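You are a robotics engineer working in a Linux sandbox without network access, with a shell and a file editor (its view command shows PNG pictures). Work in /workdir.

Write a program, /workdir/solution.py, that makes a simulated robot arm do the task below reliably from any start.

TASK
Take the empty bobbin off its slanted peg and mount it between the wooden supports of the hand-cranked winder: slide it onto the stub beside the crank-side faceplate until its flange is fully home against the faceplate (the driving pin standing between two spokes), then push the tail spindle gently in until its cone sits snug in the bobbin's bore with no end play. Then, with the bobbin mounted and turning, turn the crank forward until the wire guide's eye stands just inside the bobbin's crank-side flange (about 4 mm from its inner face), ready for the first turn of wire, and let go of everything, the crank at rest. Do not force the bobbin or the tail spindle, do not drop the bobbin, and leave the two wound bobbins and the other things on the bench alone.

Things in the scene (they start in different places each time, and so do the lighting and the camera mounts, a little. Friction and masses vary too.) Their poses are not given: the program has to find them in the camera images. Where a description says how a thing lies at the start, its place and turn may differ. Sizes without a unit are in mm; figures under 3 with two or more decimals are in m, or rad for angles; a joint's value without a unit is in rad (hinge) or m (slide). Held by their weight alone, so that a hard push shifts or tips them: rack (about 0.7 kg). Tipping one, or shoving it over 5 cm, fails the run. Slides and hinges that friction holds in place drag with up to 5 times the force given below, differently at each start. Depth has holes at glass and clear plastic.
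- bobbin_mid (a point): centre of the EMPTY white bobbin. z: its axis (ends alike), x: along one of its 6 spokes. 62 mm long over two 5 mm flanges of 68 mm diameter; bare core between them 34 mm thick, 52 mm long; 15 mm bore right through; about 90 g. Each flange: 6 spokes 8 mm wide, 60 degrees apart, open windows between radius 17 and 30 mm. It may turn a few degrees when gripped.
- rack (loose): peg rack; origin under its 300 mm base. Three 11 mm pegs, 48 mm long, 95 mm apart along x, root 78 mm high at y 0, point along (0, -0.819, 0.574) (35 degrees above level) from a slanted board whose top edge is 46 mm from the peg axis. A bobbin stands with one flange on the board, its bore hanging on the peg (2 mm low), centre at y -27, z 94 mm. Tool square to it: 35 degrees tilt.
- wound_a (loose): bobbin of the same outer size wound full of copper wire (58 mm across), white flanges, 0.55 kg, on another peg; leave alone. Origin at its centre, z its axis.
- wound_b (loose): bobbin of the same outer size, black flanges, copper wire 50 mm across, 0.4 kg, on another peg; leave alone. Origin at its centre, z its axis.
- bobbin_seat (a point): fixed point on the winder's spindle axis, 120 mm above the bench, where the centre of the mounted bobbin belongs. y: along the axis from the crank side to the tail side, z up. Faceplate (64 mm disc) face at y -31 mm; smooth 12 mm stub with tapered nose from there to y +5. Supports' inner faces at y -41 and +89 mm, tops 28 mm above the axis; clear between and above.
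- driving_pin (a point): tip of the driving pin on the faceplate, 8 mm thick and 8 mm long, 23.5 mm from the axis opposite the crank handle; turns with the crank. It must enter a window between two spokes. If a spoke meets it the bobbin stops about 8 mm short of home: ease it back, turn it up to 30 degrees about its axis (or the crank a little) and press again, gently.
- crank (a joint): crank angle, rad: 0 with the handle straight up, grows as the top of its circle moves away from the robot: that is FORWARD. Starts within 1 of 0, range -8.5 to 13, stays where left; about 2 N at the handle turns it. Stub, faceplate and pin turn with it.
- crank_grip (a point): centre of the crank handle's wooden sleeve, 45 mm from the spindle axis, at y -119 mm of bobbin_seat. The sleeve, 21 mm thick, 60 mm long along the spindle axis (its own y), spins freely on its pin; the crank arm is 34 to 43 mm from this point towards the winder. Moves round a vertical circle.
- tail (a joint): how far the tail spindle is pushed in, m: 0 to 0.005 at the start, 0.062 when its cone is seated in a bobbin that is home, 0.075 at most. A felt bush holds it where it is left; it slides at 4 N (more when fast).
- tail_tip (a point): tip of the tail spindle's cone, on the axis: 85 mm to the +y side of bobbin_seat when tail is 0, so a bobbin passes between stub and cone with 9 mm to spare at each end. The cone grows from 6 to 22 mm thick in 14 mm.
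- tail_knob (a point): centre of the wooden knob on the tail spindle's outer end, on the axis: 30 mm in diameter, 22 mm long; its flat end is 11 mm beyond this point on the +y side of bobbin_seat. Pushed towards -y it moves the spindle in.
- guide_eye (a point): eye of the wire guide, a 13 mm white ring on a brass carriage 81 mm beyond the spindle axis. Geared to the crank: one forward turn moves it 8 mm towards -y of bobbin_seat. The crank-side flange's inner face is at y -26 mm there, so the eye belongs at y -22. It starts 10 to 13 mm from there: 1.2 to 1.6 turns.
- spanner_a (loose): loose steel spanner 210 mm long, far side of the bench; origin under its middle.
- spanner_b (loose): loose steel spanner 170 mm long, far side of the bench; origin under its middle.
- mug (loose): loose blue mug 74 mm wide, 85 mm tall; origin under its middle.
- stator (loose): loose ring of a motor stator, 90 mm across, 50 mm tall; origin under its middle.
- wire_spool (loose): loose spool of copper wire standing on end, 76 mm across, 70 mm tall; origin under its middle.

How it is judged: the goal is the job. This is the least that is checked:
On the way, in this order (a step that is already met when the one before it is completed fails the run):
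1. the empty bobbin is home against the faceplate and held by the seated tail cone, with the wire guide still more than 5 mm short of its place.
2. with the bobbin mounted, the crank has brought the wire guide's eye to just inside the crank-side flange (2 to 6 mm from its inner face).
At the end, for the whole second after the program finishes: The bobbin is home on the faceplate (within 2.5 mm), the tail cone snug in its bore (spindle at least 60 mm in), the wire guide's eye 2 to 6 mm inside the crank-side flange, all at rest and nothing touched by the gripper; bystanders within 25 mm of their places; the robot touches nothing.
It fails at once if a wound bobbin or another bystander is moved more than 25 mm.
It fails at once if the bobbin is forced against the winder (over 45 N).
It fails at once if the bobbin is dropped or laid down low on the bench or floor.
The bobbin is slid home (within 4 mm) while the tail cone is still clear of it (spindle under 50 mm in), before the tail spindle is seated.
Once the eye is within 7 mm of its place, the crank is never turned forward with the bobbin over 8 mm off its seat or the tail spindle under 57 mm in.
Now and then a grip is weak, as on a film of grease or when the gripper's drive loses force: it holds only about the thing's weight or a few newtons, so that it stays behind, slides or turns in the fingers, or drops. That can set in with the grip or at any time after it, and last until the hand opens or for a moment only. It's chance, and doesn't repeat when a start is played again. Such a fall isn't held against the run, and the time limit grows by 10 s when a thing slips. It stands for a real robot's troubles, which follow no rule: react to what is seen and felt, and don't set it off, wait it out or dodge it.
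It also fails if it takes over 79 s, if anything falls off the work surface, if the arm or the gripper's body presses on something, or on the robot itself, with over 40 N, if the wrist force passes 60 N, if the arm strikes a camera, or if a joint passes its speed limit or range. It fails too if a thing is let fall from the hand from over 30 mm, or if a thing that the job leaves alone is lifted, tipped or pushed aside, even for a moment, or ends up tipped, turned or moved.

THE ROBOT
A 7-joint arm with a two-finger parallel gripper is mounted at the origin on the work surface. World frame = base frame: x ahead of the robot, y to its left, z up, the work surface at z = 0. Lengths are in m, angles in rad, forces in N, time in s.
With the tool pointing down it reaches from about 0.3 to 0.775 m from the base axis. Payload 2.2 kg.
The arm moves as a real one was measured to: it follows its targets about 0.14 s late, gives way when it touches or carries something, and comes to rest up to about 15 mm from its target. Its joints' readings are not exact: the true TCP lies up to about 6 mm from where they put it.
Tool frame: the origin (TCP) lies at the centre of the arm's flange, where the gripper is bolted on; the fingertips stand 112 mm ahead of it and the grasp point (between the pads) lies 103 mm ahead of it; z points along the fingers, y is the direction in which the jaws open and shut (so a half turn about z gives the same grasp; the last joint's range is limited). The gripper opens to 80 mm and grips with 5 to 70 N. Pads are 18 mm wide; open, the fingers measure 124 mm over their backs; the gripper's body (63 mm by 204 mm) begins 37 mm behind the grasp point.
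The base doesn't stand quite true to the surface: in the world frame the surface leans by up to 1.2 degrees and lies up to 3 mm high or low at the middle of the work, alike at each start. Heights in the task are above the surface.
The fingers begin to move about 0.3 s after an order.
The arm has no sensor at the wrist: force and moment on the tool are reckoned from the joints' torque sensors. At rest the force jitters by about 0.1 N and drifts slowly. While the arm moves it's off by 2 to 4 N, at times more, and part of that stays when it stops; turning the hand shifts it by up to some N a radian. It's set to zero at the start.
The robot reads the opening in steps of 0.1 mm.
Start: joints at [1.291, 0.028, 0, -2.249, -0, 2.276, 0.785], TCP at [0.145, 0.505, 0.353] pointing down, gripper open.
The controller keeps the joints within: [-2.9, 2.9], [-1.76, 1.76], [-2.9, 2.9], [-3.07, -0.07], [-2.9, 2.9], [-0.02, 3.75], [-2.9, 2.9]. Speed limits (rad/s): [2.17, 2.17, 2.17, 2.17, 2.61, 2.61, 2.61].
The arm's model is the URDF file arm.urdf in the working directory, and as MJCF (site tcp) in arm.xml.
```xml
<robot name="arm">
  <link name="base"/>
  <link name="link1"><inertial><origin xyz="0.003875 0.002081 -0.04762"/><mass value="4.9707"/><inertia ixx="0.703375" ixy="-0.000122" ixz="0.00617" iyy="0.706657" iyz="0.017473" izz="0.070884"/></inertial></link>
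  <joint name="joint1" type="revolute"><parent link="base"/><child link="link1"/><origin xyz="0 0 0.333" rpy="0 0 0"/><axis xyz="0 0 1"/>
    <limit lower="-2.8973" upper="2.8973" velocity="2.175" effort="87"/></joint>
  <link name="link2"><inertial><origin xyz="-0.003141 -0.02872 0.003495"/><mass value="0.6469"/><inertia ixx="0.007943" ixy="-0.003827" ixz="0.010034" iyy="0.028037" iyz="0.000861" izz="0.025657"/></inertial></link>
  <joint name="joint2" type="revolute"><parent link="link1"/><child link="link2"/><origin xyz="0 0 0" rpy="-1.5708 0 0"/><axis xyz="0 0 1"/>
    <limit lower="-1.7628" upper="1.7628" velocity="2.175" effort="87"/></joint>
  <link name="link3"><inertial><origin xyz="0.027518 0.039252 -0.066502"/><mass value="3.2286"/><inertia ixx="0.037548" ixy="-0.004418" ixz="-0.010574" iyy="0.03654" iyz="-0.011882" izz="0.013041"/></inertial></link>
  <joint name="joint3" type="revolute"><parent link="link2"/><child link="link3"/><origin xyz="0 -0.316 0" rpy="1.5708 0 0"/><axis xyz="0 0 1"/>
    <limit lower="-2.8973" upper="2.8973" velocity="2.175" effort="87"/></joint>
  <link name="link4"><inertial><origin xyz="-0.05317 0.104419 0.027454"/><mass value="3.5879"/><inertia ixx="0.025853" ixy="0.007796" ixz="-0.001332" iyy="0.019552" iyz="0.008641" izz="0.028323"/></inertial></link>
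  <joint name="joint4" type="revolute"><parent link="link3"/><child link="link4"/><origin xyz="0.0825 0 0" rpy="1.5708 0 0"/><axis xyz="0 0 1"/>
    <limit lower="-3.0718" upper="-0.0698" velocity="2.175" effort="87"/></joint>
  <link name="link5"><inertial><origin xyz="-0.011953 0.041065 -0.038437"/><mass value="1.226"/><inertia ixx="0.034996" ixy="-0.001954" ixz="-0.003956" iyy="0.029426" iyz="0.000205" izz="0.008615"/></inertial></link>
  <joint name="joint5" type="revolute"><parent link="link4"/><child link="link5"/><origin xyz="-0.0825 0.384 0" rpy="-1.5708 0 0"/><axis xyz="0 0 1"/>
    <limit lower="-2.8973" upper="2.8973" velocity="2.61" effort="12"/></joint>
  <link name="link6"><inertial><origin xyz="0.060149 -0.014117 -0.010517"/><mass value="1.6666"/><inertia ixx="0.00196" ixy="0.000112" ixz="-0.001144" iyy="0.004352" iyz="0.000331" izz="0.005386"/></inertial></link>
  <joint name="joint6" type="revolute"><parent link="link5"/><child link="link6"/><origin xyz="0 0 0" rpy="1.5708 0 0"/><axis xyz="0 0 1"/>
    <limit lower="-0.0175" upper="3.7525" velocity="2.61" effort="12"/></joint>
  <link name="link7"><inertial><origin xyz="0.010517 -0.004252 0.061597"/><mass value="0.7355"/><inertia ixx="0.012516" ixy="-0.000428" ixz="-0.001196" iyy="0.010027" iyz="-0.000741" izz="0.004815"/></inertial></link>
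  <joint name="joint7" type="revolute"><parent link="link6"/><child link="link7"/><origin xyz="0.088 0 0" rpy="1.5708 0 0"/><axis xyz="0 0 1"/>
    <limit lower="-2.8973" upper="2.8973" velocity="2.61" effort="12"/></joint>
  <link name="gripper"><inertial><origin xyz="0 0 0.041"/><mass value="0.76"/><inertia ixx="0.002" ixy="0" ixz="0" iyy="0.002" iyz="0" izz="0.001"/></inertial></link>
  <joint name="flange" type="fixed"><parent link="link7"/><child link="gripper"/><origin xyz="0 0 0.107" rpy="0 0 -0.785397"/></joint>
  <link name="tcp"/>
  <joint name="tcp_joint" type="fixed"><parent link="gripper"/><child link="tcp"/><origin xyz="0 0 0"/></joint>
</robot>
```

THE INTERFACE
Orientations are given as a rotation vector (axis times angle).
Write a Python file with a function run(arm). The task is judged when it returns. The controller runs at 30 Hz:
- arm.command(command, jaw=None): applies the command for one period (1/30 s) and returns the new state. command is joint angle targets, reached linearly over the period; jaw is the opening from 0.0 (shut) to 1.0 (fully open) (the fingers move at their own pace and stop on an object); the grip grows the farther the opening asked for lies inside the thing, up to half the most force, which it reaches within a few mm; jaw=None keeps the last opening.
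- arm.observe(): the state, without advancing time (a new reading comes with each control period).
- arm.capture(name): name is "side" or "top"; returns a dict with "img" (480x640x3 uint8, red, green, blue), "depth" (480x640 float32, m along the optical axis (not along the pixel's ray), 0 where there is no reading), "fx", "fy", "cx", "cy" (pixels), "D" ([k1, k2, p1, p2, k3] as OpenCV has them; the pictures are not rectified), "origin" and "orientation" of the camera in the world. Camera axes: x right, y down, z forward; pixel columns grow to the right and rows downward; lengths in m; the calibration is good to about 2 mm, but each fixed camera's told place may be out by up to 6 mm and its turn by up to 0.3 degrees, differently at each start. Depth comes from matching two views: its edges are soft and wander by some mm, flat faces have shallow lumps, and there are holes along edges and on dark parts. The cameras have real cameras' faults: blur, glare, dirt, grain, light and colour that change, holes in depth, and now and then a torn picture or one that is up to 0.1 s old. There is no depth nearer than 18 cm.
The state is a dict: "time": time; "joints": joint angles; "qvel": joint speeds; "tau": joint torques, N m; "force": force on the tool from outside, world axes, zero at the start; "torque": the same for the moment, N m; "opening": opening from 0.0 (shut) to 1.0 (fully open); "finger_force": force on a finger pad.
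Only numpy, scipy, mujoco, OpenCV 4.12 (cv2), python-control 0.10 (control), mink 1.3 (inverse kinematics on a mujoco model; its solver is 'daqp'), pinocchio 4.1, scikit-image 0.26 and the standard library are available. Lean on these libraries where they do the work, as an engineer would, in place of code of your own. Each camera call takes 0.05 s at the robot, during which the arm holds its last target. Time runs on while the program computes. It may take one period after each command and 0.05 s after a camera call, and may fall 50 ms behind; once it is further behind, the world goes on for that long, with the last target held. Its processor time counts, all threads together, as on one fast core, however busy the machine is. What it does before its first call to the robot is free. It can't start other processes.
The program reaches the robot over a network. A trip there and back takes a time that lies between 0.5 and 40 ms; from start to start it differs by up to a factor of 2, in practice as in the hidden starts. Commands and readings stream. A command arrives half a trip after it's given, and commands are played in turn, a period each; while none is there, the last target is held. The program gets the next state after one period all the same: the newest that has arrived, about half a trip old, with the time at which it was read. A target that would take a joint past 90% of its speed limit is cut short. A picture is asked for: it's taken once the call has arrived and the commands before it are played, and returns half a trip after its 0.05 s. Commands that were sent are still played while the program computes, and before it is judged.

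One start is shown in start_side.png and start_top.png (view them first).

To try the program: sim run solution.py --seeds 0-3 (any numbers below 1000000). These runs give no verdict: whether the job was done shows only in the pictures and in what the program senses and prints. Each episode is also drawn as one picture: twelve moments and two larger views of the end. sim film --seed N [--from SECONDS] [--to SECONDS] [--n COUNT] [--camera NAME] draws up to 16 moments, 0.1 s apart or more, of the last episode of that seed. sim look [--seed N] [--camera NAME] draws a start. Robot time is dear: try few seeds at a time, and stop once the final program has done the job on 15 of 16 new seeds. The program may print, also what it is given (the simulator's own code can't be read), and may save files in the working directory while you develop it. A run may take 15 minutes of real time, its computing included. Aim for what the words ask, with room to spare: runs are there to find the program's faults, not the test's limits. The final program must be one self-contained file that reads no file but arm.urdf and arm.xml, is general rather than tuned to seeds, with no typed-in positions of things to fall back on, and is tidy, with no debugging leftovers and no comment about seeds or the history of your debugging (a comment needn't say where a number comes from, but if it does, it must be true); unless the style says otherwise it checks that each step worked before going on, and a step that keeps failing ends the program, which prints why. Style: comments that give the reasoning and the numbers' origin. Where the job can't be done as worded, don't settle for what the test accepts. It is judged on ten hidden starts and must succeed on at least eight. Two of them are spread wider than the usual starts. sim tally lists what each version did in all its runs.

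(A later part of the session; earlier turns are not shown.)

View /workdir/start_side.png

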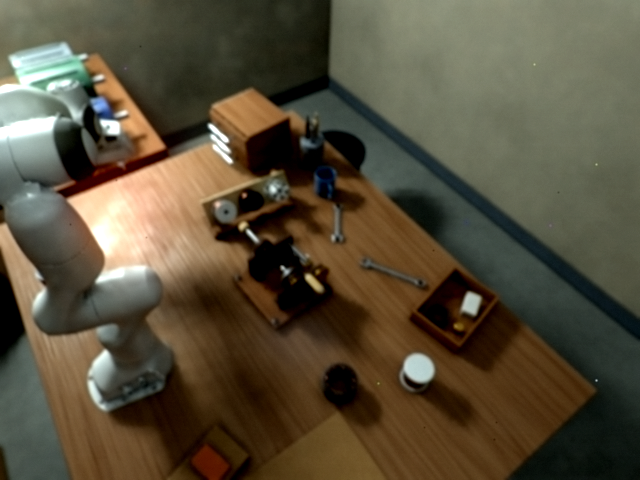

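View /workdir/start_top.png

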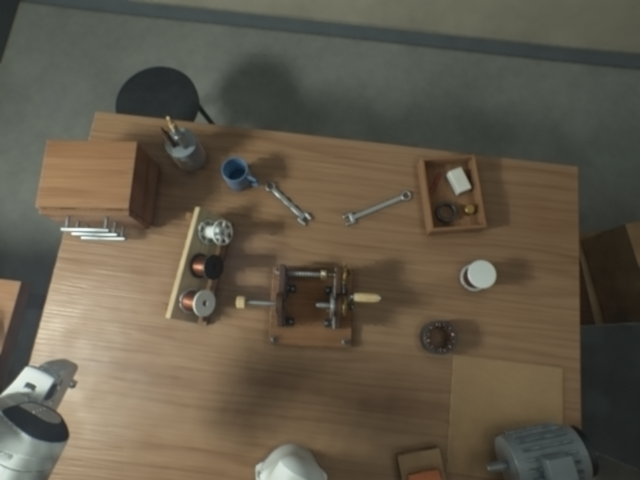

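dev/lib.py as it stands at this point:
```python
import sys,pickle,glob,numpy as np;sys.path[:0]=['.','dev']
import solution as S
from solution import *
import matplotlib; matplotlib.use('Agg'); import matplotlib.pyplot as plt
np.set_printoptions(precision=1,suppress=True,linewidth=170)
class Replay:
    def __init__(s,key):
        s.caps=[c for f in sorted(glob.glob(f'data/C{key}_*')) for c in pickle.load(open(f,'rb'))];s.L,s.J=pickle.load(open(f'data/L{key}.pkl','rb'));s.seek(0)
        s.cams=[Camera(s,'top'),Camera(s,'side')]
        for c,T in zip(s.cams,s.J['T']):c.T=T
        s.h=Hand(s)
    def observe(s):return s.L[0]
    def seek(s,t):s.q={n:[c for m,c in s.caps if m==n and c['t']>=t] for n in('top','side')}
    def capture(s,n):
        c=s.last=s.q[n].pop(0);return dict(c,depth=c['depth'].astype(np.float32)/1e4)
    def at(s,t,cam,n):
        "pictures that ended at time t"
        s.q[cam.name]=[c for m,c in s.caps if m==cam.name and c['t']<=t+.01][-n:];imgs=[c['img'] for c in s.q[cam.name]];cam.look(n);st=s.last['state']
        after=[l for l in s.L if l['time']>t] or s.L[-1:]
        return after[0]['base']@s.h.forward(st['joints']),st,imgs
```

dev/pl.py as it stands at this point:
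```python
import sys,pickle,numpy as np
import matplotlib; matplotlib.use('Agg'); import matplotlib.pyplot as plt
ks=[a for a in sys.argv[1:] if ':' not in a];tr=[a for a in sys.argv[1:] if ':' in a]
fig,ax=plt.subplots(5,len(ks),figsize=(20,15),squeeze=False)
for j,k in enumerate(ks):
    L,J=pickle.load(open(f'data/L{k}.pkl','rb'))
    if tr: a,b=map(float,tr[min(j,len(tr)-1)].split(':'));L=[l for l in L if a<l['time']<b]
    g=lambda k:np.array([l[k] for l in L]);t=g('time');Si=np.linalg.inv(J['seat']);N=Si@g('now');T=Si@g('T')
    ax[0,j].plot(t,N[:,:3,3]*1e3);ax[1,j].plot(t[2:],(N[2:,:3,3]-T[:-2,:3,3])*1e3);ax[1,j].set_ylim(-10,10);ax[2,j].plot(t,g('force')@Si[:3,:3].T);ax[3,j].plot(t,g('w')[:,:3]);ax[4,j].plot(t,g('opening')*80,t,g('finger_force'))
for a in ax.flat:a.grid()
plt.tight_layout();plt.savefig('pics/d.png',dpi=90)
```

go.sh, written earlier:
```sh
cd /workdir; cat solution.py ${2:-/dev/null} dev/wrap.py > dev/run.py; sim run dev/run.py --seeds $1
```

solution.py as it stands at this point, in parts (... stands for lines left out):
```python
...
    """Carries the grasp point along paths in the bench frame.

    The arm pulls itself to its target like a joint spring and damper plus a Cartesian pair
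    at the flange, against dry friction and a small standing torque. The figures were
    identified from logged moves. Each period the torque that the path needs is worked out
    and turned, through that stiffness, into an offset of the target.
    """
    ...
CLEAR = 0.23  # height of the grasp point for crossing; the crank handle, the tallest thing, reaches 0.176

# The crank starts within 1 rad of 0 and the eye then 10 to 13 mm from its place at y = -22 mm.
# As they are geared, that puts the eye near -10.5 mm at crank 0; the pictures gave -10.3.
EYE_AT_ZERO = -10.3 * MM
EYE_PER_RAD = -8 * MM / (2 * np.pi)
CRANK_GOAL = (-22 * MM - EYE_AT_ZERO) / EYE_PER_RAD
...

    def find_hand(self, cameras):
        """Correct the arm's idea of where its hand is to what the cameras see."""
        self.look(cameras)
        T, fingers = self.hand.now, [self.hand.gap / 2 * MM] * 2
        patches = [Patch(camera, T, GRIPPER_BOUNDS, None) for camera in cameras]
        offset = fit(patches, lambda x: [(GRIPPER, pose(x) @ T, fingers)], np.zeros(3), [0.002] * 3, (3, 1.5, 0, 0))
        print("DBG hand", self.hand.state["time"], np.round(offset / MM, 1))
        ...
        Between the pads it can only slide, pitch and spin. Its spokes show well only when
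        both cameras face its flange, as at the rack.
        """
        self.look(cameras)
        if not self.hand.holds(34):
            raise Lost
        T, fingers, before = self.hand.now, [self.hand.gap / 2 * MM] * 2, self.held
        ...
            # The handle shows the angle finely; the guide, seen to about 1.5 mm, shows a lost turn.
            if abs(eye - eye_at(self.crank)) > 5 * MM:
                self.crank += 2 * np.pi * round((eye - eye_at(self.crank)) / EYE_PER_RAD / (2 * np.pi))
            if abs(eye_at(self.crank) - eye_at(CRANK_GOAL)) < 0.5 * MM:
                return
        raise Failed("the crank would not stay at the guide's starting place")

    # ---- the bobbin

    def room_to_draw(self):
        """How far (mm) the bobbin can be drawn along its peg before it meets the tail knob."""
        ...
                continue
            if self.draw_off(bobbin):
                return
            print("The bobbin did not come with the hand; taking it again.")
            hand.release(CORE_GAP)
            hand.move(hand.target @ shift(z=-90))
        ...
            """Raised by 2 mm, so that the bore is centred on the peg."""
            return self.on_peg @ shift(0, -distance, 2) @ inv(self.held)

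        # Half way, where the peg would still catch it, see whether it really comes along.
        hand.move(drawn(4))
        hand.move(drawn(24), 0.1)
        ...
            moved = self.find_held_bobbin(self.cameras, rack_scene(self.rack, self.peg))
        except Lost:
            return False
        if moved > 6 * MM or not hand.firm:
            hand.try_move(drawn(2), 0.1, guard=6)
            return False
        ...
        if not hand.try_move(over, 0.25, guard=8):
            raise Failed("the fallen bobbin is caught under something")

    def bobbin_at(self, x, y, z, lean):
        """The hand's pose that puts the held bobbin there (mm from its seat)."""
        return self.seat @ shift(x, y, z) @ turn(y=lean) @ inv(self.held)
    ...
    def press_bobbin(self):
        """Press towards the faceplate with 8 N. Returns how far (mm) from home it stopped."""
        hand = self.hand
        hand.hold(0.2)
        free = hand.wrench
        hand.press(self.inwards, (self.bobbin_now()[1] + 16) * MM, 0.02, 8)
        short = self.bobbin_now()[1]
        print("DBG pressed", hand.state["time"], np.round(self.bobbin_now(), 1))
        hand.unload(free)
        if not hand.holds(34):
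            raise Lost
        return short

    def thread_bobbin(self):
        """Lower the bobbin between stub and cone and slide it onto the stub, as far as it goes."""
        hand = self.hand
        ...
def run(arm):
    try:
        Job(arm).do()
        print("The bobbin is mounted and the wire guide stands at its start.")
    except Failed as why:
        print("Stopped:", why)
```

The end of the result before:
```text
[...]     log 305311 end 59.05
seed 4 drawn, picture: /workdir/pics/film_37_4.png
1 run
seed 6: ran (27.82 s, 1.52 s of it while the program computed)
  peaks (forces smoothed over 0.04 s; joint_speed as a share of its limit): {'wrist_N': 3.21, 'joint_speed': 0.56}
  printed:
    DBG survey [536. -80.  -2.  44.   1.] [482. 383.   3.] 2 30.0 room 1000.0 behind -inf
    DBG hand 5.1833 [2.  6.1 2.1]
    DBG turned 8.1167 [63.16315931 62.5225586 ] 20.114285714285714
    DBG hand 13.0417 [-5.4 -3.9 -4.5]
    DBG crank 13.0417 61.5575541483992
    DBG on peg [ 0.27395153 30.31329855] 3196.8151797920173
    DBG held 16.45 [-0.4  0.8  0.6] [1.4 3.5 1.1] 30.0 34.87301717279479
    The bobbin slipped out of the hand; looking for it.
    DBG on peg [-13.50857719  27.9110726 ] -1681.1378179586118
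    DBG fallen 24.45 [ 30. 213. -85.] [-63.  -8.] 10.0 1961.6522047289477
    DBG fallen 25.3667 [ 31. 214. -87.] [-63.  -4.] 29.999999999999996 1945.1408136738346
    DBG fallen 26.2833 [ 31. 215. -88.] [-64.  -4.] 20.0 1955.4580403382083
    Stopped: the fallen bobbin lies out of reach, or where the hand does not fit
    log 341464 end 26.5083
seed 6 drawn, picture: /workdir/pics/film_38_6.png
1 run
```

```bash
cd /workdir; python - <<'E'
exec(open('dev/ed.py').read())
rep('''        hand.hold(0.2)
        free = hand.wrench
        hand.press(self.inwards, (self.bobbin_now()[1] + 16) * MM, 0.02, 8)
        short = self.bobbin_now()[1]
        print("DBG pressed", hand.state["time"], np.round(self.bobbin_now(), 1))
        hand.unload(free)
        if not hand.holds(34):
            raise Lost
        return short
''','''        hand.hold(0.2)
        self.check_held()
        free = hand.wrench
        # Should it slide in the fingers, they reach its flange within 16 mm and push on that.
        hand.press(self.inwards, (self.bobbin_now()[1] + 16) * MM, 0.02, 8)
        short = self.bobbin_now()[1]
        print("DBG pressed", hand.state["time"], np.round(self.bobbin_now(), 1))
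        hand.unload(free)
        self.check_held()
        return short
''')
rep('''        self.look(cameras)
        if not self.hand.holds(34):
            raise Lost
''','''        self.look(cameras)
        self.check_held()
''')
rep('''    def bobbin_at(self,''','''    def check_held(self):
        if not self.hand.holds(34):
            raise Lost

    def bobbin_at(self,''')
save()
E
cat > dev/chk.py <<'E'
from lib import *
for f in sorted(glob.glob('data/L*.pkl')):
    k=f[6:-4];r=Replay(k);rack=r.J['rack'];out=[]
    first=[Patch(c,rack_pose(rack),RACK_BOUNDS) for c in r.cams]
    for c in r.cams:r.at(999,c,3)
    last=[Patch(c,rack_pose(rack),RACK_BOUNDS) for c in r.cams]
    peg=min(range(3),key=lambda i:misfit(last,rack_scene(rack,i)))
    a,b=[fit(p,lambda x:rack_scene(x,peg),rack,[.002,.002,.015],(0,0)) for p in(first,last)]
    print(k,'rack moved',(b-a)*[1e3,1e3,57.3])
E
python dev/chk.py; python dev/pl.py 311151 323937 340997 14:23 12:21 14:23; bash dev/go.sh 4 dev/f_pin.py
```

View /workdir/pics/d.png

```text
301229 rack moved [-0.2  0.1 -0. ]
304287 rack moved [0.3 0.6 0.3]
305311 rack moved [ 0.3 -0.1  0.4]
311151 rack moved [0.5 0.1 0.2]
314323 rack moved [0.4 0.8 0.2]
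314609 rack moved [0.2 0.4 0. ]
315669 rack moved [ 0.8  0.5 -0.1]
321985 rack moved [-0.2 -0.   0.1]
323937 rack moved [-0.1 -0.  -0.6]
328688 rack moved [-0.3  0.1 -0.3]
336277 rack moved [-0.1  0.2  0.3]
340997 rack moved [0.2 0.2 0.1]
341464 rack moved [ 0.  -0.   0.1]
seed 4: ran (84.52 s, 3.25 s of it while the program computed)
  peaks (forces smoothed over 0.04 s; joint_speed as a share of its limit): {'wrist_N': 21.29, 'joint_speed': 0.68}
  printed:
    DBG survey [516. -57.  -7.  -3.   0.] [472. 381.  -8.] 2 31.0 room 1000.0 behind -inf
    DBG hand 5.3667 [-3.7  2.9 -2.1]
    DBG turned 8.35 [-25.2750462  -25.01987332] 20.114285714285714
    DBG hand 13.0833 [-2.2 -1.  -3.1]
    DBG crank 13.0833 -25.191524134936113
    DBG on peg [ 0.43352131 32.10965545] 3140.52089938488
    DBG held 16.65 [-0.6  0.6 -0.1] [-0.2  1.5  0.1] 30.0 34.89154622890055
    DBG held 20.7 [ 1.1 -0.1  4.5] [-0.4  1.7  1. ] 30.0 34.89083259366453
    DBG pressed 25.3167 [-0.1  6.2 -0. ]
    A spoke met the pin; turning the bobbin.
    DBG pressed 27.25 [-0.4  6.1 -0.1]
    A spoke met the pin; turning the bobbin.
    DBG pressed 29.0833 [-0.2  6.3 -0.1]
    A spoke met the pin; turning the bobbin.
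    DBG pressed 30.9167 [-0.2  6.1  0. ]
    DBG crank 34.85 -24.983338572596498
    DBG inspect 34.85 [15.4  1.4 -9.5] 3504.371273051893
    The bobbin is not home; pressing it again.
    DBG hand 36.9333 [ 0.1 -0.3 -1.8]
    DBG pressed 40.4917 [-0.2 10.1  0.3]
    A spoke met the pin; turning the bobbin.
    DBG pressed 42.725 [-0.3  7.9  0.8]
    A spoke met the pin; turning the bobbin.
    DBG pressed 44.4917 [-0.7  8.9  0.9]
    DBG crank 48.425 -28.344381113390046
    DBG inspect 48.425 [ 8.4  0.9 -8.9] 3492.857924751368
    The bobbin is not home; pressing it again.
    DBG hand 50.5333 [-0.1  0.1 -0. ]
    DBG pressed 54.0667 [-0.1  1.3  0.2]
    DBG crank 58.0417 -28.00036634773064
    DBG inspect 58.0417 [ 2.8  2.6 -9.8] 3196.3365677971196
    DBG tail 62.4083 0.04889140720978227 12.980188462802975
    DBG tail 63.7083 0.06268883600099753 20.47459549071783
    DBG crank 66.3083 -28.314824619438586
    DBG inspect 66.3083 [ 1.1 62.3 -9.7] 3337.004349752524
    DBG hand 68.9167 [1.3 0.6 0.4]
    DBG turned 78.5417 [526.5        525.84512545] 20.114285714285714
    DBG crank 82.775 525.8993329288729
    DBG inspect 82.775 [  0.9  62.2 -21.5] 3104.1438382563756
    The bobbin is mounted and the wire guide stands at its start.
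    log 305311 end 83.1333
seed 4 drawn, picture: /workdir/pics/film_39_4.png
1 run
```

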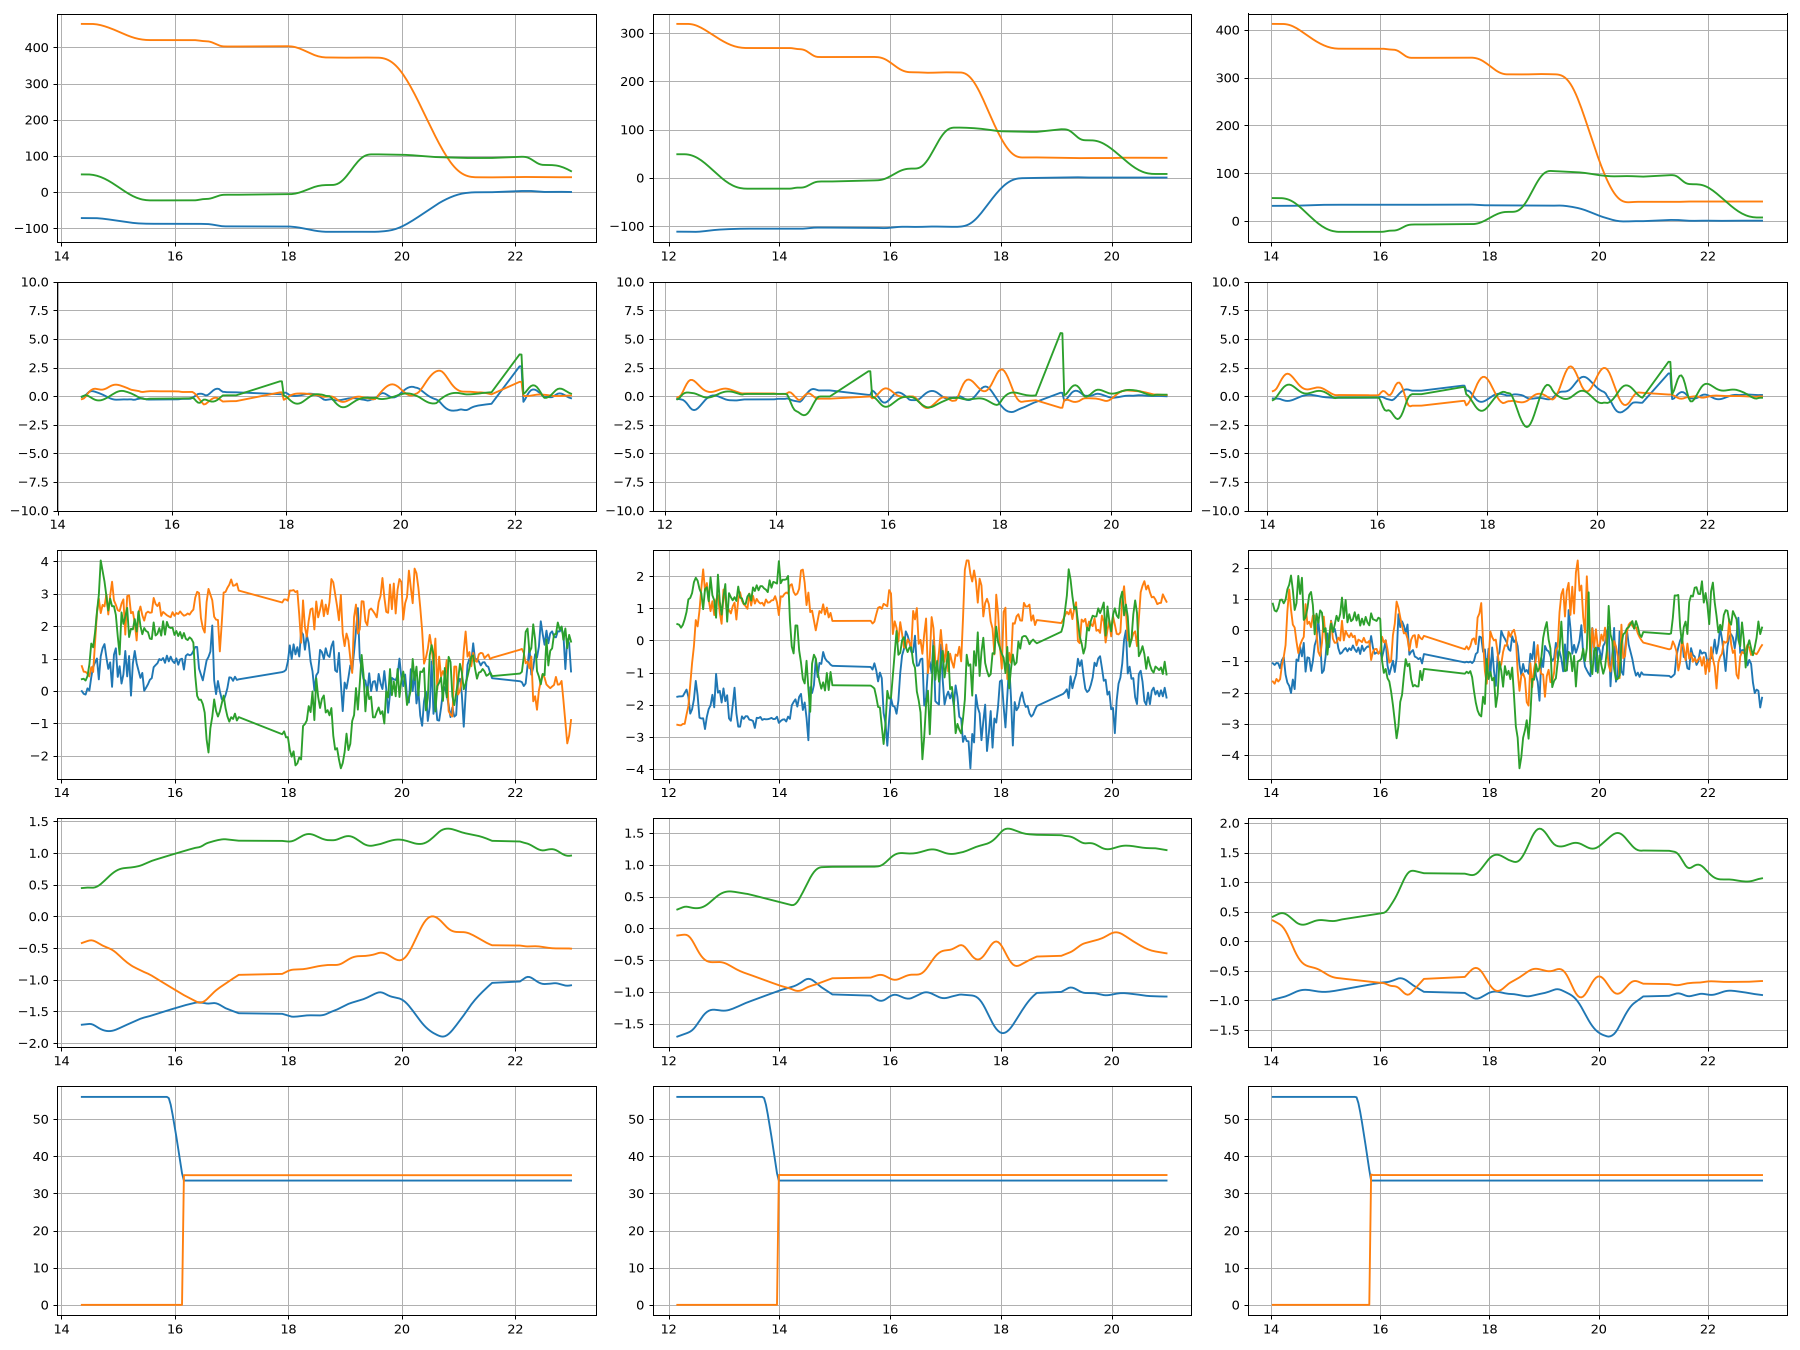

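```bash
cd /workdir; python dev/eye.py 301229 304287 305311 311151 314323 321985 323937 328688 340997 315669; python - <<'E'
exec(open('dev/ed.py').read())
s=''.join(l for l in s.splitlines(True) if 'print("DBG' not in l)
rep("if moved > 6 * MM or not hand.firm:","if moved > 6 * MM or not hand.firm or not self.pin_in_reach(-6 * DEG):")
rep("# Half way, where the peg would still catch it, see whether it really comes along.","# Half way, where the peg would still catch it, see that it comes along without sliding or spinning.")
rep('''As they are geared, that puts the eye near -10.5 mm at crank 0; the pictures gave -10.3.
EYE_AT_ZERO = -10.3 * MM''','''As they are geared (1 rad is 1.3 mm), that puts the eye at -10.5 mm when the crank is at 0.
EYE_AT_ZERO = -10.5 * MM''')
rep('''            if abs(eye_at(self.crank) - eye_at(CRANK_GOAL)) < 0.5 * MM:
                return
''','''            if abs(eye_at(self.crank) - eye_at(CRANK_GOAL)) < 0.5 * MM:
                print(f"Done. Bobbin seen {bobbin / MM:.1f} mm off its seat, tail spindle {tail / MM:.1f} mm in; "
                      f"eye {eye_at(self.crank) / MM + 26:.1f} mm inside the flange by the crank's angle, "
                      f"{eye / MM + 26:.1f} mm by sight.")
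                return
''')
rep('''        print("The bobbin is mounted and the wire guide stands at its start.")
''','')
rep('''The figures were
    identified from logged moves. Each period''','''The figures match
    logged moves. Each period''')
rep('print("The bobbin did not come with the hand; taking it again.")','print("The grip on the bobbin was not sound; taking it again.")')
save()
E
cat solution.py | sed -n '300,420p;455,900p'; python -m pyflakes solution.py 2>/dev/null; awk 'length>120' solution.py
```

View /workdir/pics/w.png

```text
301229 eye -23.6 x 80.4 seat y -0.007
304287 eye -22.9 x 80.7 seat y -0.099
305311 eye -23.8 x 78.9 seat y -0.057
311151 eye -23.1 x 81.4 seat y -0.158
314323 eye -20.3 x 80.1 seat y -0.054
321985 eye -23.3 x 75.5 seat y -0.145
323937 eye -20.6 x 80.7 seat y 0.048
328688 eye -19.6 x 80.5 seat y -0.152
340997 eye -22.7 x 80.7 seat y -0.182
315669 eye -13.1 x 76.1 seat y -0.131

    def find(self, heights):
        """x, y and yaw of the best normalised correlation; flat ground is kept from scoring."""
        found = []
        for yaw, template, near in self.templates:
            product, total, squares = (cv2.matchTemplate(image, kernel, cv2.TM_CCORR) for image, kernel
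                                       in ((heights, template), (heights, near), (heights ** 2, near)))
            energy = (template ** 2).sum()
            scores = product / np.sqrt(np.maximum(squares - total ** 2 / near.sum(), 0.3 * energy) * energy)
            _, score, _, (column, row) = cv2.minMaxLoc(scores)
            found.append((score, *(self.CORNER + (np.array([row, column]) + self.half + 0.5) * self.CELL), yaw))
        if max(found)[0] < 0.6:
            raise Failed(f"the {self.name} was not found")
        return np.array(max(found)[1:])


def seat_pose(x):
    return pose([x[0], x[1], 120 * MM], [0, 0, x[2]])


def rack_pose(x):
    return pose([x[0], x[1], 0], [0, 0, x[2]])


def rack_scene(x, without=None):
    T = rack_pose(x)
    return [(RACK, T, [])] + [(WOUND, T @ peg, []) for i, peg in enumerate(PEGS) if i != without]


# ------------------------------------------------------------------ moving

class Hand:
    """Carries the grasp point along paths in the bench frame.

    The arm pulls itself to its target like a joint spring and damper plus a Cartesian pair
    at the flange, against dry friction and a small standing torque. The figures match
    logged moves. Each period the torque that the path needs is worked out
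    and turned, through that stiffness, into an offset of the target.
    """

    JOINT_SPRING = np.diag([40, 30, 50, 25, 35, 25, 10.0])
    TOOL_SPRING = np.diag([400, 400, 400, 15, 15, 15.0])
    JOINT_DAMPER = np.diag([5.7, 6.3, 5.3, 5.5, 3.2, 2.2, 1.05])
    TOOL_DAMPER = np.diag([37, 37, 37, 2, 2, 2.0])
    FRICTION = 0.95 * np.array([0.96, 1.5, 0.5, 0.9, 0.9, 0.43, 0.39])  # short of all: it must come to rest
    STANDING = np.array([0, -1.0, 0.2, 0.3, 0, -0.05, 0])
    INTEGRAL = np.array([1200, 1200, 1200, 60, 60, 40.0])  # more would ring with the network's delay
    TOP_SPEED = 0.72 * np.array([2.17, 2.17, 2.17, 2.17, 2.61, 2.61, 2.61])
    GRASP = shift(z=103)

    def __init__(self, arm):
        self.arm = arm
        self.model = mujoco.MjModel.from_xml_path("arm.xml")
        self.model.jnt_range[3, 1] = -0.55  # the elbow is stretched out, and singular, at -0.47
        self.data = mujoco.MjData(self.model)
        self.configuration = mink.Configuration(self.model)
        self.reach = mink.FrameTask("tcp", "site", 1.0, 0.4, lm_damping=5.0)
        # Picks the least joint motion, sparing joint 3 most, which keeps the elbow up.
        self.stay = mink.PostureTask(self.model, np.array([2, 2, 6, 2, 4, 2, 2]) * 1e-3)
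        self.limits = [mink.ConfigurationLimit(self.model, min_distance_from_limits=0.08)]
        self.base = np.eye(4)
        self.jaw = None
        self.wrench, self.lag = np.zeros(6), 0.0
        self.state = arm.observe()
        self.forces = [self.state["force"]] * 3
        self.relax()

    def forward(self, joints):
        self.data.qpos[:] = joints
        mujoco.mj_kinematics(self.model, self.data)
        T = pose(self.data.site_xpos[0])
        T[:3, :3] = self.data.site_xmat[0].reshape(3, 3)
        return T @ self.GRASP

    @property
    def now(self):
        return self.base @ self.forward(self.state["joints"])

    @property
    def force(self):
        return self.base[:3, :3] @ np.median(self.forces, 0)

    @property
    def gap(self):
        """Between the pads, in mm."""
        return 80 * self.state["opening"]

    @staticmethod
    def can_reach(T):
        """Judged by the wrist, 210 mm behind the grasp point: its distance from the base axis and the shoulder."""
        wrist = (T @ shift(z=-210))[:3, 3]
        return np.hypot(*wrist[:2]) > 0.36 and np.linalg.norm(wrist - [0, 0, 0.333]) < 0.775

    def correct(self, T):
        """The hand truly stands at T @ now."""
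        self.base, self.target = T @ self.base, T @ self.target

    def relax(self):
        """Aim at where the hand is, which takes the load off whatever it touches."""
        self.path = [np.array(self.state["joints"])] * 4
        self.target = self.now

    def unload(self, wrench):
        """After a push: go back to the integral that the free arm needed, and let the force die down."""
        self.wrench = wrench
        self.relax()
        self.hold(0.2)

    def step(self, target, most=3.0, along=None):
        """One period towards target. The integral pushes with up to `most` N, if given only `along`."""
        self.target = target
        self.reach.set_target(mink.SE3.from_matrix(inv(self.base) @ target @ inv(self.GRASP)))
        oldest, older, last, q = self.path
        self.configuration.update(q)
        self.stay.set_target(q)
        for _ in range(2):
            self.configuration.integrate_inplace(mink.solve_ik(
                self.configuration, [self.reach, self.stay], 1.0, "daqp", 1e-5, limits=self.limits), 1.0)
        # The path is played one period late, so that its speed and acceleration are known on time.
        stride = self.configuration.q - q
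        ahead = q + stride / max(1, np.max(abs(stride) / (self.TOP_SPEED * DT)))
        rotation = mink.SO3.from_matrix(goal[:3, :3] @ start[:3, :3].T).log()
        length = max(np.linalg.norm(travel), 0.35 * np.linalg.norm(rotation))
        # Such a move peaks at 1.875 times its mean speed and at 5.77 length / time^2, kept to 0.8 m/s^2.
        count = int(max(1.875 * length / speed, np.sqrt(5.77 * length / 0.8), 0.2) / DT)
        for u in np.arange(1, count + 1) / count:
            s = u ** 3 * (10 - 15 * u + 6 * u * u)
            target = pose(rotvec=s * rotation) @ start
            target[:3, 3] = start[:3, 3] + s * travel
            self.step(target)
            # The force reading wanders by some N in motion; a real contact also holds the hand back.
            if np.linalg.norm(self.force - rest) > guard and self.lag > 2 * MM:
                self.relax()
                return False
        return True

    def move(self, goal, speed=0.45):
        if not self.try_move(goal, speed):
            raise Failed("the hand ran into something")

    def rise(self, height):
        """Straight up, until the grasp point is `height` above the bench."""
        if self.target[2, 3] < height:
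            self.move(pose([0, 0, height - self.target[2, 3]]) @ self.target)

    def press(self, direction, distance, speed, force):
        """Advance by `distance` or until stalled against `force` N above the present force.

        Sideways the arm is left soft, for tapers to steer it. Returns whether it stalled.
        """
        start, rest, lead, trail = self.target, self.force, 0.0, []
        for _ in range(int((distance / speed + 3) / DT)):
            trail.append((self.now[:3, 3] - start[:3, 3]) @ direction)
            push = (rest - self.force) @ direction
            if push > force + 8 or (push > force and len(trail) > 4 and trail[-1] - trail[-5] < 0.4 * MM):
                return True
            if trail[-1] >= distance:
                return False
            # Capping the lead keeps the spring from throwing the hand when a snag lets go.
            lead = min(lead + speed * DT, trail[-1] + 8 * MM)
            self.step(pose(lead * direction) @ start, 30.0, direction)
        return True

    def set_gap(self, gap):
        """Start the fingers towards a gap in mm."""
        self.jaw = gap / 80

    def wait_for_fingers(self):
        """They begin 0.3 s after an order; wait until they have stopped again."""
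        self.hold(0.4)
        for _ in range(20):
            before = self.gap
            self.hold(0.1)
            if abs(self.gap - before) < 0.25:
                break

    def grip(self, thickness):
        """Close, and say whether something of that thickness (mm) is between the pads."""
        self.set_gap(0)
        self.wait_for_fingers()
        return self.holds(thickness)

    def holds(self, thickness):
        return abs(self.gap - thickness) < 3

    @property
    def firm(self):
        """A full grip reads 35 N."""
        return self.state["finger_force"] > 30

    def release(self, gap):
        self.set_gap(gap)
        self.wait_for_fingers()


# ------------------------------------------------------------------ the job

CLEAR = 0.23  # height of the grasp point for crossing; the crank handle, the tallest thing, reaches 0.176

# The crank starts within 1 rad of 0 and the eye then 10 to 13 mm from its place at y = -22 mm.
# As they are geared (1 rad is 1.3 mm), that puts the eye at -10.5 mm when the crank is at 0.
EYE_AT_ZERO = -10.5 * MM
EYE_PER_RAD = -8 * MM / (2 * np.pi)
CRANK_GOAL = (-22 * MM - EYE_AT_ZERO) / EYE_PER_RAD
TAIL_SEATED = 62 * MM

# The grip on the core: 3 mm outwards, so that the gripper's body clears the rack's board,
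# and 1.5 mm shallow, so that it passes 4.5 mm over the wound bobbins.
ON_CORE = shift(0, -3, 1.5) @ DOWN
CORE_GAP = 56  # mm; opened no wider, the fingers' backs stay clear of the neighbours' flanges

# How far the hand may lean about the spindle to offer the pin a window. Further back the
# wrist nears its singularity; further forward the gripper's body nears the guide's eye.
LEAN_BACK, LEAN_FORWARD = -9 * DEG, 16 * DEG
LEAN_MIDDLE = (LEAN_BACK + LEAN_FORWARD) / 2

# A bobbin in plain view of both cameras takes about 3300 off the misfit.
BOBBIN_SEEN = 1000


class Lost(Exception):
    """The bobbin is not in the hand."""


def eye_at(crank):
    return EYE_AT_ZERO + EYE_PER_RAD * crank


class Job:
    """What is known of the scene, and the steps of the job.

    The bobbin's frame has y along its axis and z towards the hand that takes it; its
    spokes stand at the angle `spokes` in that frame. `held` is that frame in the hand.
    """

    def __init__(self, arm):
        winder_finder = Finder("winder", [(Shape(WINDER_FRAME + TAIL), shift(z=120), [])], 44,
                               np.arange(-45, 46, 5) * DEG)
        rack_finder = Finder("rack", rack_scene([0, 0, 0]), 36, np.arange(-75, 76, 5) * DEG)
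        self.hand = Hand(arm)
        self.cameras = self.top, self.side = Camera(arm, "top"), Camera(arm, "side")
        heights = Finder.height_map(self.top)
        self.survey(winder_finder.find(heights), rack_finder.find(heights))
        self.heights = Finder.height_map(self.top)  # anew, as the survey has moved the cameras
        self.out_of_view = self.hand.now
        self.inwards = -self.seat[:3, 1]
        self.held = inv(ON_CORE)
        self.tail_drag = 20.0  # the most it may be, until it is felt

    # ---- looking

    def survey(self, winder, rack):
        """Fit winder and rack in each camera, bring the cameras to agree, find the empty bobbin."""
        def winder_scene(x):
            return [(WINDER, seat_pose(x), [x[3], x[4], eye_at(x[3])])]

        patches = [Patch(self.top, seat_pose(winder), WINDER_BOUNDS)]
        winder = best(patches, winder_scene, [np.r_[winder, crank, 0.002] for crank in np.arange(-1.2, 1.3, 0.2)])
        winders, racks = [], []
        for camera in self.cameras:
            rack = fit([Patch(camera, rack_pose(rack), RACK_BOUNDS)], rack_scene, rack, [0.002, 0.002, 0.015])
            winder = fit([Patch(camera, seat_pose(winder), WINDER_BOUNDS, rack_scene(rack))], winder_scene, winder,
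                         [0.002, 0.002, 0.015, 0.05, 0.002], (3, 1.5, 0, 0))
            winders.append(winder)
            racks.append(rack)
        winder, rack = np.mean(winders, 0), np.mean(racks, 0)

        def between(winder, rack):
            x, y = rack[:2] - winder[:2]
            return rack_pose([*(rack[:2] + winder[:2]) / 2, np.arctan2(y, x)])

        for camera, *own in zip(self.cameras, winders, racks):
            camera.T = between(winder, rack) @ inv(between(*own)) @ camera.T
        bases = [camera.T @ inv(camera.told) for camera in self.cameras]
        self.hand.correct(pose(np.mean([T[:3, 3] for T in bases], 0),
                               np.mean([mink.SO3.from_matrix(T[:3, :3]).log() for T in bases], 0)))
        self.seat, self.crank, self.tail = seat_pose(winder), winder[3], np.clip(winder[4], 0, 0.005)
        self.rack = rack

        def with_empty(peg, spokes):
            return rack_scene(rack, peg) + [(EMPTY, rack_pose(rack) @ PEGS[peg] @ turn(y=spokes), [])]

        patches = [Patch(camera, rack_pose(rack), RACK_BOUNDS) for camera in self.cameras]
        self.peg, spokes = best(patches, lambda x: with_empty(*x),
                                itertools.product(range(3), np.arange(0, 60, 15) * DEG))
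        self.spokes = fit(patches, lambda x: with_empty(self.peg, x[0]), [spokes], [0.1], (0, 0))[0]
        self.on_peg = rack_pose(rack) @ PEGS[self.peg]

    def look(self, cameras):
        self.hand.hold(0.3)
        for camera in cameras:
            camera.look(3 if len(cameras) > 1 else 4)
        self.hand.state = self.hand.arm.observe()

    def find_hand(self, cameras):
        """Correct the arm's idea of where its hand is to what the cameras see."""
        self.look(cameras)
        T, fingers = self.hand.now, [self.hand.gap / 2 * MM] * 2
        patches = [Patch(camera, T, GRIPPER_BOUNDS, None) for camera in cameras]
        offset = fit(patches, lambda x: [(GRIPPER, pose(x) @ T, fingers)], np.zeros(3), [0.002] * 3, (3, 1.5, 0, 0))
        if np.linalg.norm(offset) > 0.025:
            raise Failed("the cameras do not see the hand where it should be")
        self.hand.correct(pose(offset))

    def find_held_bobbin(self, cameras, backdrop):
        """Measure how the bobbin sits in the hand. Returns how far it has moved there.

        Between the pads it can only slide, pitch and spin. Its spokes show well only when
        both cameras face its flange, as at the rack.
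        """
        self.look(cameras)
        self.check_held()
        T, fingers, before = self.hand.now, [self.hand.gap / 2 * MM] * 2, self.held
        patches = [Patch(camera, T, [(-55, 60), (-125, 125), (-98, 60)], backdrop) for camera in cameras]

        def in_hand(x):
            return pose([x[0], 0, x[1]]) @ before @ turn(x=x[2])

        def scene(x, spokes=self.spokes):
            return [(GRIPPER, T, fingers), (EMPTY, T @ in_hand(x) @ turn(y=spokes), [])]

        offset = fit(patches, lambda x: [(shape, pose(x) @ at, joints) for shape, at, joints in scene(np.zeros(3))],
                     np.zeros(3), [0.002] * 3, (2.5, 0))
        T = pose(offset) @ T
        self.hand.correct(pose(offset))
        x = best(patches, scene, itertools.product((-0.01, 0, 0.01), (0, 0.005), (-0.3, -0.15, 0, 0.15, 0.3)))
        x = fit(patches, scene, x, [0.002, 0.002, 0.05], (1.5, 0, 0))
        self.held = in_hand(x)
        if len(cameras) > 1:
            spokes = best(patches, lambda a: scene(x, a), self.spokes + np.arange(-24, 25, 12) * DEG)
            self.spokes = fit(patches, lambda a: scene(x, a[0]), [spokes], [0.1], (0,))[0]
        return np.hypot(x[0], x[1])

    def find_on_peg(self):
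        """Where on its peg the bobbin hangs in the newest pictures; None if it is not there."""
        patches = [Patch(camera, self.on_peg, [(-50, 50), (-90, 40), (-50, 50)], rack_scene(self.rack, self.peg))
                   for camera in self.cameras]

        def scene(x):
            return [(EMPTY, self.on_peg @ pose([0, -x[0], 0], [0, x[1], 0]), [])]

        x = best(patches, scene, itertools.product(np.arange(0, 0.04, 0.008), np.arange(0, 60, 15) * DEG))
        x = fit(patches, scene, x, [0.002, 0.1], (0, 0))
        if misfit(patches, []) - misfit(patches, scene(x)) < BOBBIN_SEEN:
            return None
        self.spokes = x[1]
        return self.on_peg @ pose([0, -max(x[0], 0), 0])

    def find_fallen(self):
        """The pose of the fallen bobbin in the newest pictures: it is what has risen since the start."""
        heights = Finder.height_map(self.top)
        risen = (heights - self.heights > 0.015) & (heights < 0.12)  # above that are the crank and the arm
        _, _, _, (column, row) = cv2.minMaxLoc(cv2.GaussianBlur(risen.astype(np.float32), (0, 0), 5))
        place = pose([*(Finder.CORNER + (np.array([row, column]) + 0.5) * Finder.CELL), 0])
        patches = [Patch(camera, place, [(-75, 75), (-75, 75), (0, 110)], None) for camera in self.cameras]

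        def lying(x):
            return place @ pose(x[:3], [0, 0, x[3]]) @ turn(x=x[4])

        def scene(x, spokes=0):
            return [(EMPTY, lying(x) @ turn(y=spokes), [])]

        # On its rims or on end, on the bench or on the winder's 20 mm base plate.
        attitudes = [(yaw, 0) for yaw in np.arange(0, 180, 15) * DEG] + [(0, 90 * DEG)]
        x = best(patches, scene, [(0, 0, z, *attitude) for z in (0.034, 0.054) for attitude in attitudes])
        x = fit(patches, scene, x, [0.002] * 3 + [0.06] * 2, (3, 1.5, 0, 0))
        x[3:] = (x[3] - np.pi, -x[4]) if x[3] > 55 * DEG else x[3:]  # ends alike; this spares the last joint
        self.spokes = best(patches, lambda spokes: scene(x, spokes), np.arange(0, 60, 5) * DEG)
        if misfit(patches, []) - misfit(patches, scene(x, self.spokes)) < BOBBIN_SEEN:
            raise Failed("the bobbin has fallen out of sight")
        return lying(x)

    def find_crank(self):
        """The crank's angle in the newest pictures, counted on from the last known one."""
        patches = [Patch(camera, self.seat, [(-75, 75), (-165, -75), (-70, 70)]) for camera in self.cameras]

        def scene(x):
            return [(WINDER, self.seat, [x[0], self.tail, eye_at(self.crank)])]

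        start = best(patches, scene, self.crank + np.arange(-3, 3.1, 0.25)[:, None])
        self.crank = fit(patches, scene, start, [0.05], (1.5, 0))[0]

    def inspect(self):
        """Stand aside and measure the bobbin's y on the spindle (0 is home), the tail spindle and the eye's y."""
        self.hand.rise(CLEAR - 0.02)
        self.hand.move(self.seat @ shift(0, KNOB_END + 15, 110) @ DOWN)
        self.look(self.cameras)
        self.find_crank()
        patches = [Patch(camera, self.seat, WINDER_BOUNDS, rack_scene(self.rack, self.peg)) for camera in self.cameras]

        def scene(x):
            return [(WINDER, self.seat, [self.crank, x[1], x[2]]),
                    (EMPTY, self.seat @ pose([0, x[0], 0], [0, self.crank + SPOKE_PITCH / 2, 0]), [])]

        x = best(patches, scene, [(y, self.tail, eye_at(self.crank)) for y in np.arange(0, 0.03, 0.005)])
        x = fit(patches, scene, x, [0.002] * 3)
        if misfit(patches, scene(x)[:1]) - misfit(patches, scene(x)) < BOBBIN_SEEN:
            raise Lost
        return x

    # ---- the crank

    def on_handle(self, crank):
        """The grip on the sleeve: 8 mm outwards, so that the gripper's body clears the crank's hub."""
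        return self.seat @ shift(45 * np.sin(crank), -127, 45 * np.cos(crank) + 1) @ DOWN

    def turn_crank(self, goal):
        """Carry the handle round towards `goal`; the sleeve spins, so the hand stays upright."""
        hand, start = self.hand, self.crank
        hand.set_gap(48)
        hand.rise(CLEAR - 0.02)
        over = self.on_handle(start)
        over[2, 3] = CLEAR
        hand.move(over)
        self.find_hand([self.side])
        if hand.try_move(self.on_handle(start), 0.2, guard=9) and hand.grip(21):
            rest, free = hand.force, hand.wrench
            count = int((0.6 + abs(goal - start) / 1.4) / DT)
            for u in np.minimum(np.arange(1, count + 12) / count, 1):
                hand.step(self.on_handle(start + (goal - start) * u * u * (3 - 2 * u)), most=8.0)
                if not hand.holds(21) or np.linalg.norm(hand.force - rest) > 25:
                    print("The crank handle slipped.")
                    break
                x, _, z = apply(inv(self.seat), hand.now[:3, 3])
                self.crank += wrap(np.arctan2(x, z - 1 * MM) - self.crank, 2 * np.pi)
            hand.unload(free)
        hand.release(48)
        hand.rise(CLEAR)

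    def lean_for_pin(self):
        """The lean that centres a window on the pin, which stands opposite the handle."""
        return LEAN_MIDDLE + wrap(self.crank - self.spokes - SPOKE_PITCH / 2 - LEAN_MIDDLE, SPOKE_PITCH)

    def pin_in_reach(self, margin):
        return LEAN_BACK + margin < self.lean_for_pin() < LEAN_FORWARD - margin

    def line_up_pin(self):
        """Turn the crank a little if leaning cannot bring a window to the pin."""
        if not self.pin_in_reach(3 * DEG):
            self.turn_crank(self.crank - self.lean_for_pin() + LEAN_MIDDLE)

    def set_guide(self):
        """Wind forward until the eye is in its place, to 0.5 mm by the crank's angle."""
        for _ in range(4):
            self.turn_crank(CRANK_GOAL)
            bobbin, tail, eye = self.inspect()
            if not self.mounted(bobbin, tail):
                raise Failed("the bobbin has worked loose")
            # The handle shows the angle finely; the guide, seen to about 1.5 mm, shows a lost turn.
            if abs(eye - eye_at(self.crank)) > 5 * MM:
                self.crank += 2 * np.pi * round((eye - eye_at(self.crank)) / EYE_PER_RAD / (2 * np.pi))
            if abs(eye_at(self.crank) - eye_at(CRANK_GOAL)) < 0.5 * MM:
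                print(f"Done. Bobbin seen {bobbin / MM:.1f} mm off its seat, tail spindle {tail / MM:.1f} mm in; "
                      f"eye {eye_at(self.crank) / MM + 26:.1f} mm inside the flange by the crank's angle, "
                      f"{eye / MM + 26:.1f} mm by sight.")
                return
        raise Failed("the crank would not stay at the guide's starting place")

    # ---- the bobbin

    def room_to_draw(self):
        """How far (mm) the bobbin can be drawn along its peg before it meets the tail knob."""
        angles = np.arange(0, 360, 15) * DEG
        knob = np.concatenate([np.c_[15 * np.cos(angles), np.full(len(angles), y), 15 * np.sin(angles)]
                               for y in np.linspace(KNOB_END - 22, KNOB_END, 6)]) * MM - [0, self.tail, 0]
        x, y, z = apply(inv(self.on_peg) @ self.seat, knob).T / MM
        return np.min(-y - 31, where=np.hypot(x, z) < 38, initial=1000)

    def take_bobbin(self):
        """Line up the pin while the hand is still empty, then take the bobbin off its peg."""
        hand = self.hand
        for _ in range(4):
            self.line_up_pin()
            hand.set_gap(CORE_GAP)
            hand.move(self.on_peg @ shift(z=90) @ ON_CORE)
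            self.find_hand(self.cameras)
            self.find_crank()
            bobbin = self.find_on_peg()
            if bobbin is None:
                raise Lost
            if not self.pin_in_reach(-3 * DEG):
                continue
            if self.draw_off(bobbin):
                return
            print("The grip on the bobbin was not sound; taking it again.")
            hand.release(CORE_GAP)
            hand.move(hand.target @ shift(z=-90))
        raise Failed("the bobbin could not be taken off its peg")

    def draw_off(self, bobbin):
        """Grip the core and draw it clear of the peg. If the grip is bad, leave it on the peg and say so."""
        hand = self.hand
        self.held = inv(ON_CORE)
        if not hand.try_move(bobbin @ ON_CORE, 0.13, guard=9):
            return False
        hand.hold(0.1)
        if np.linalg.norm((hand.now - hand.target)[:3, 3]) > 5 * MM:
            raise Failed("the hand cannot reach the bobbin")
        if not (hand.grip(34) and hand.firm):
            return False

        def drawn(distance):
            """Raised by 2 mm, so that the bore is centred on the peg."""
            return self.on_peg @ shift(0, -distance, 2) @ inv(self.held)

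        # Half way, where the peg would still catch it, see that it comes along without sliding or spinning.
        hand.move(drawn(4))
        hand.move(drawn(24), 0.1)
        try:
            moved = self.find_held_bobbin(self.cameras, rack_scene(self.rack, self.peg))
        except Lost:
            return False
        if moved > 6 * MM or not hand.firm or not self.pin_in_reach(-6 * DEG):
            hand.try_move(drawn(2), 0.1, guard=6)
            return False
        # The peg is 48 mm long; the rest is in case the bobbin slides back in the fingers.
        if not (hand.try_move(drawn(np.clip(self.room_to_draw() - 3, 51, 66)), 0.1, guard=9)
                and hand.try_move(shift(z=85) @ hand.target, 0.2, guard=8)):
            raise Failed("the bobbin caught on something on its way off the peg")
        return True

    def room_to_lift(self, grip):
        """Whether the fingers, the gripper's body and the bobbin all lie above the scene's heights."""
        parts = [((-9, 9), (-44, 44), 9), ((-9, 9), (-58, 58), -20), ((-31, 31), (-31, 31), 0),
                 ((-24, 24), (-104, 104), -37), ((-48, 48), (-48, 84), -103)]
        points = apply(grip, MM * np.array([(x, y, z) for xs, ys, z in parts
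                                            for x in np.linspace(*xs, 9) for y in np.linspace(*ys, 25)]))
        cells = np.clip((points[:, :2] - Finder.CORNER) // Finder.CELL, 0, Finder.CELLS - 1).astype(int)
        return np.all(points[:, 2] > self.heights[tuple(cells.T)] + 3 * MM)

    def recover_bobbin(self):
        """Take the bobbin up again after it has slipped out of the hand."""
        hand = self.hand
        print("The bobbin slipped out of the hand; looking for it.")
        hand.set_gap(CORE_GAP)
        hand.rise(CLEAR)
        hand.move(self.out_of_view)
        self.look(self.cameras)
        if self.find_on_peg() is not None:
            return self.take_bobbin()
        bobbin = self.find_fallen()
        for _ in range(6):
            self.look(self.cameras)
            before, bobbin = bobbin, self.find_fallen()
            if np.linalg.norm((bobbin - before)[:3, 3]) < 2 * MM:
                break
        else:
            raise Failed("the fallen bobbin keeps rolling")
        if abs(bobbin[2, 1]) > 0.4:
            raise Failed("the fallen bobbin stands on end, where its core cannot be gripped")
        for roll in np.array([0, 10, -10, 20, -20, 30, -30]) * DEG:
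            grip = bobbin @ turn(y=roll) @ DOWN
            if hand.can_reach(grip) and self.room_to_lift(grip):
                break
        else:
            raise Failed("the fallen bobbin lies out of reach, or where the hand does not fit")
        self.spokes -= roll
        self.held = inv(DOWN)
        self.line_up_pin()
        hand.set_gap(CORE_GAP + 10)
        over = pose([0, 0, CLEAR + 0.03 - grip[2, 3]]) @ grip  # high enough for the bobbin to clear the crank
        hand.move(over)
        self.find_hand([self.side])
        if not (hand.try_move(grip, 0.25, guard=8) and hand.grip(34)):
            hand.release(CORE_GAP + 10)
            raise Lost
        if not hand.try_move(over, 0.25, guard=8):
```

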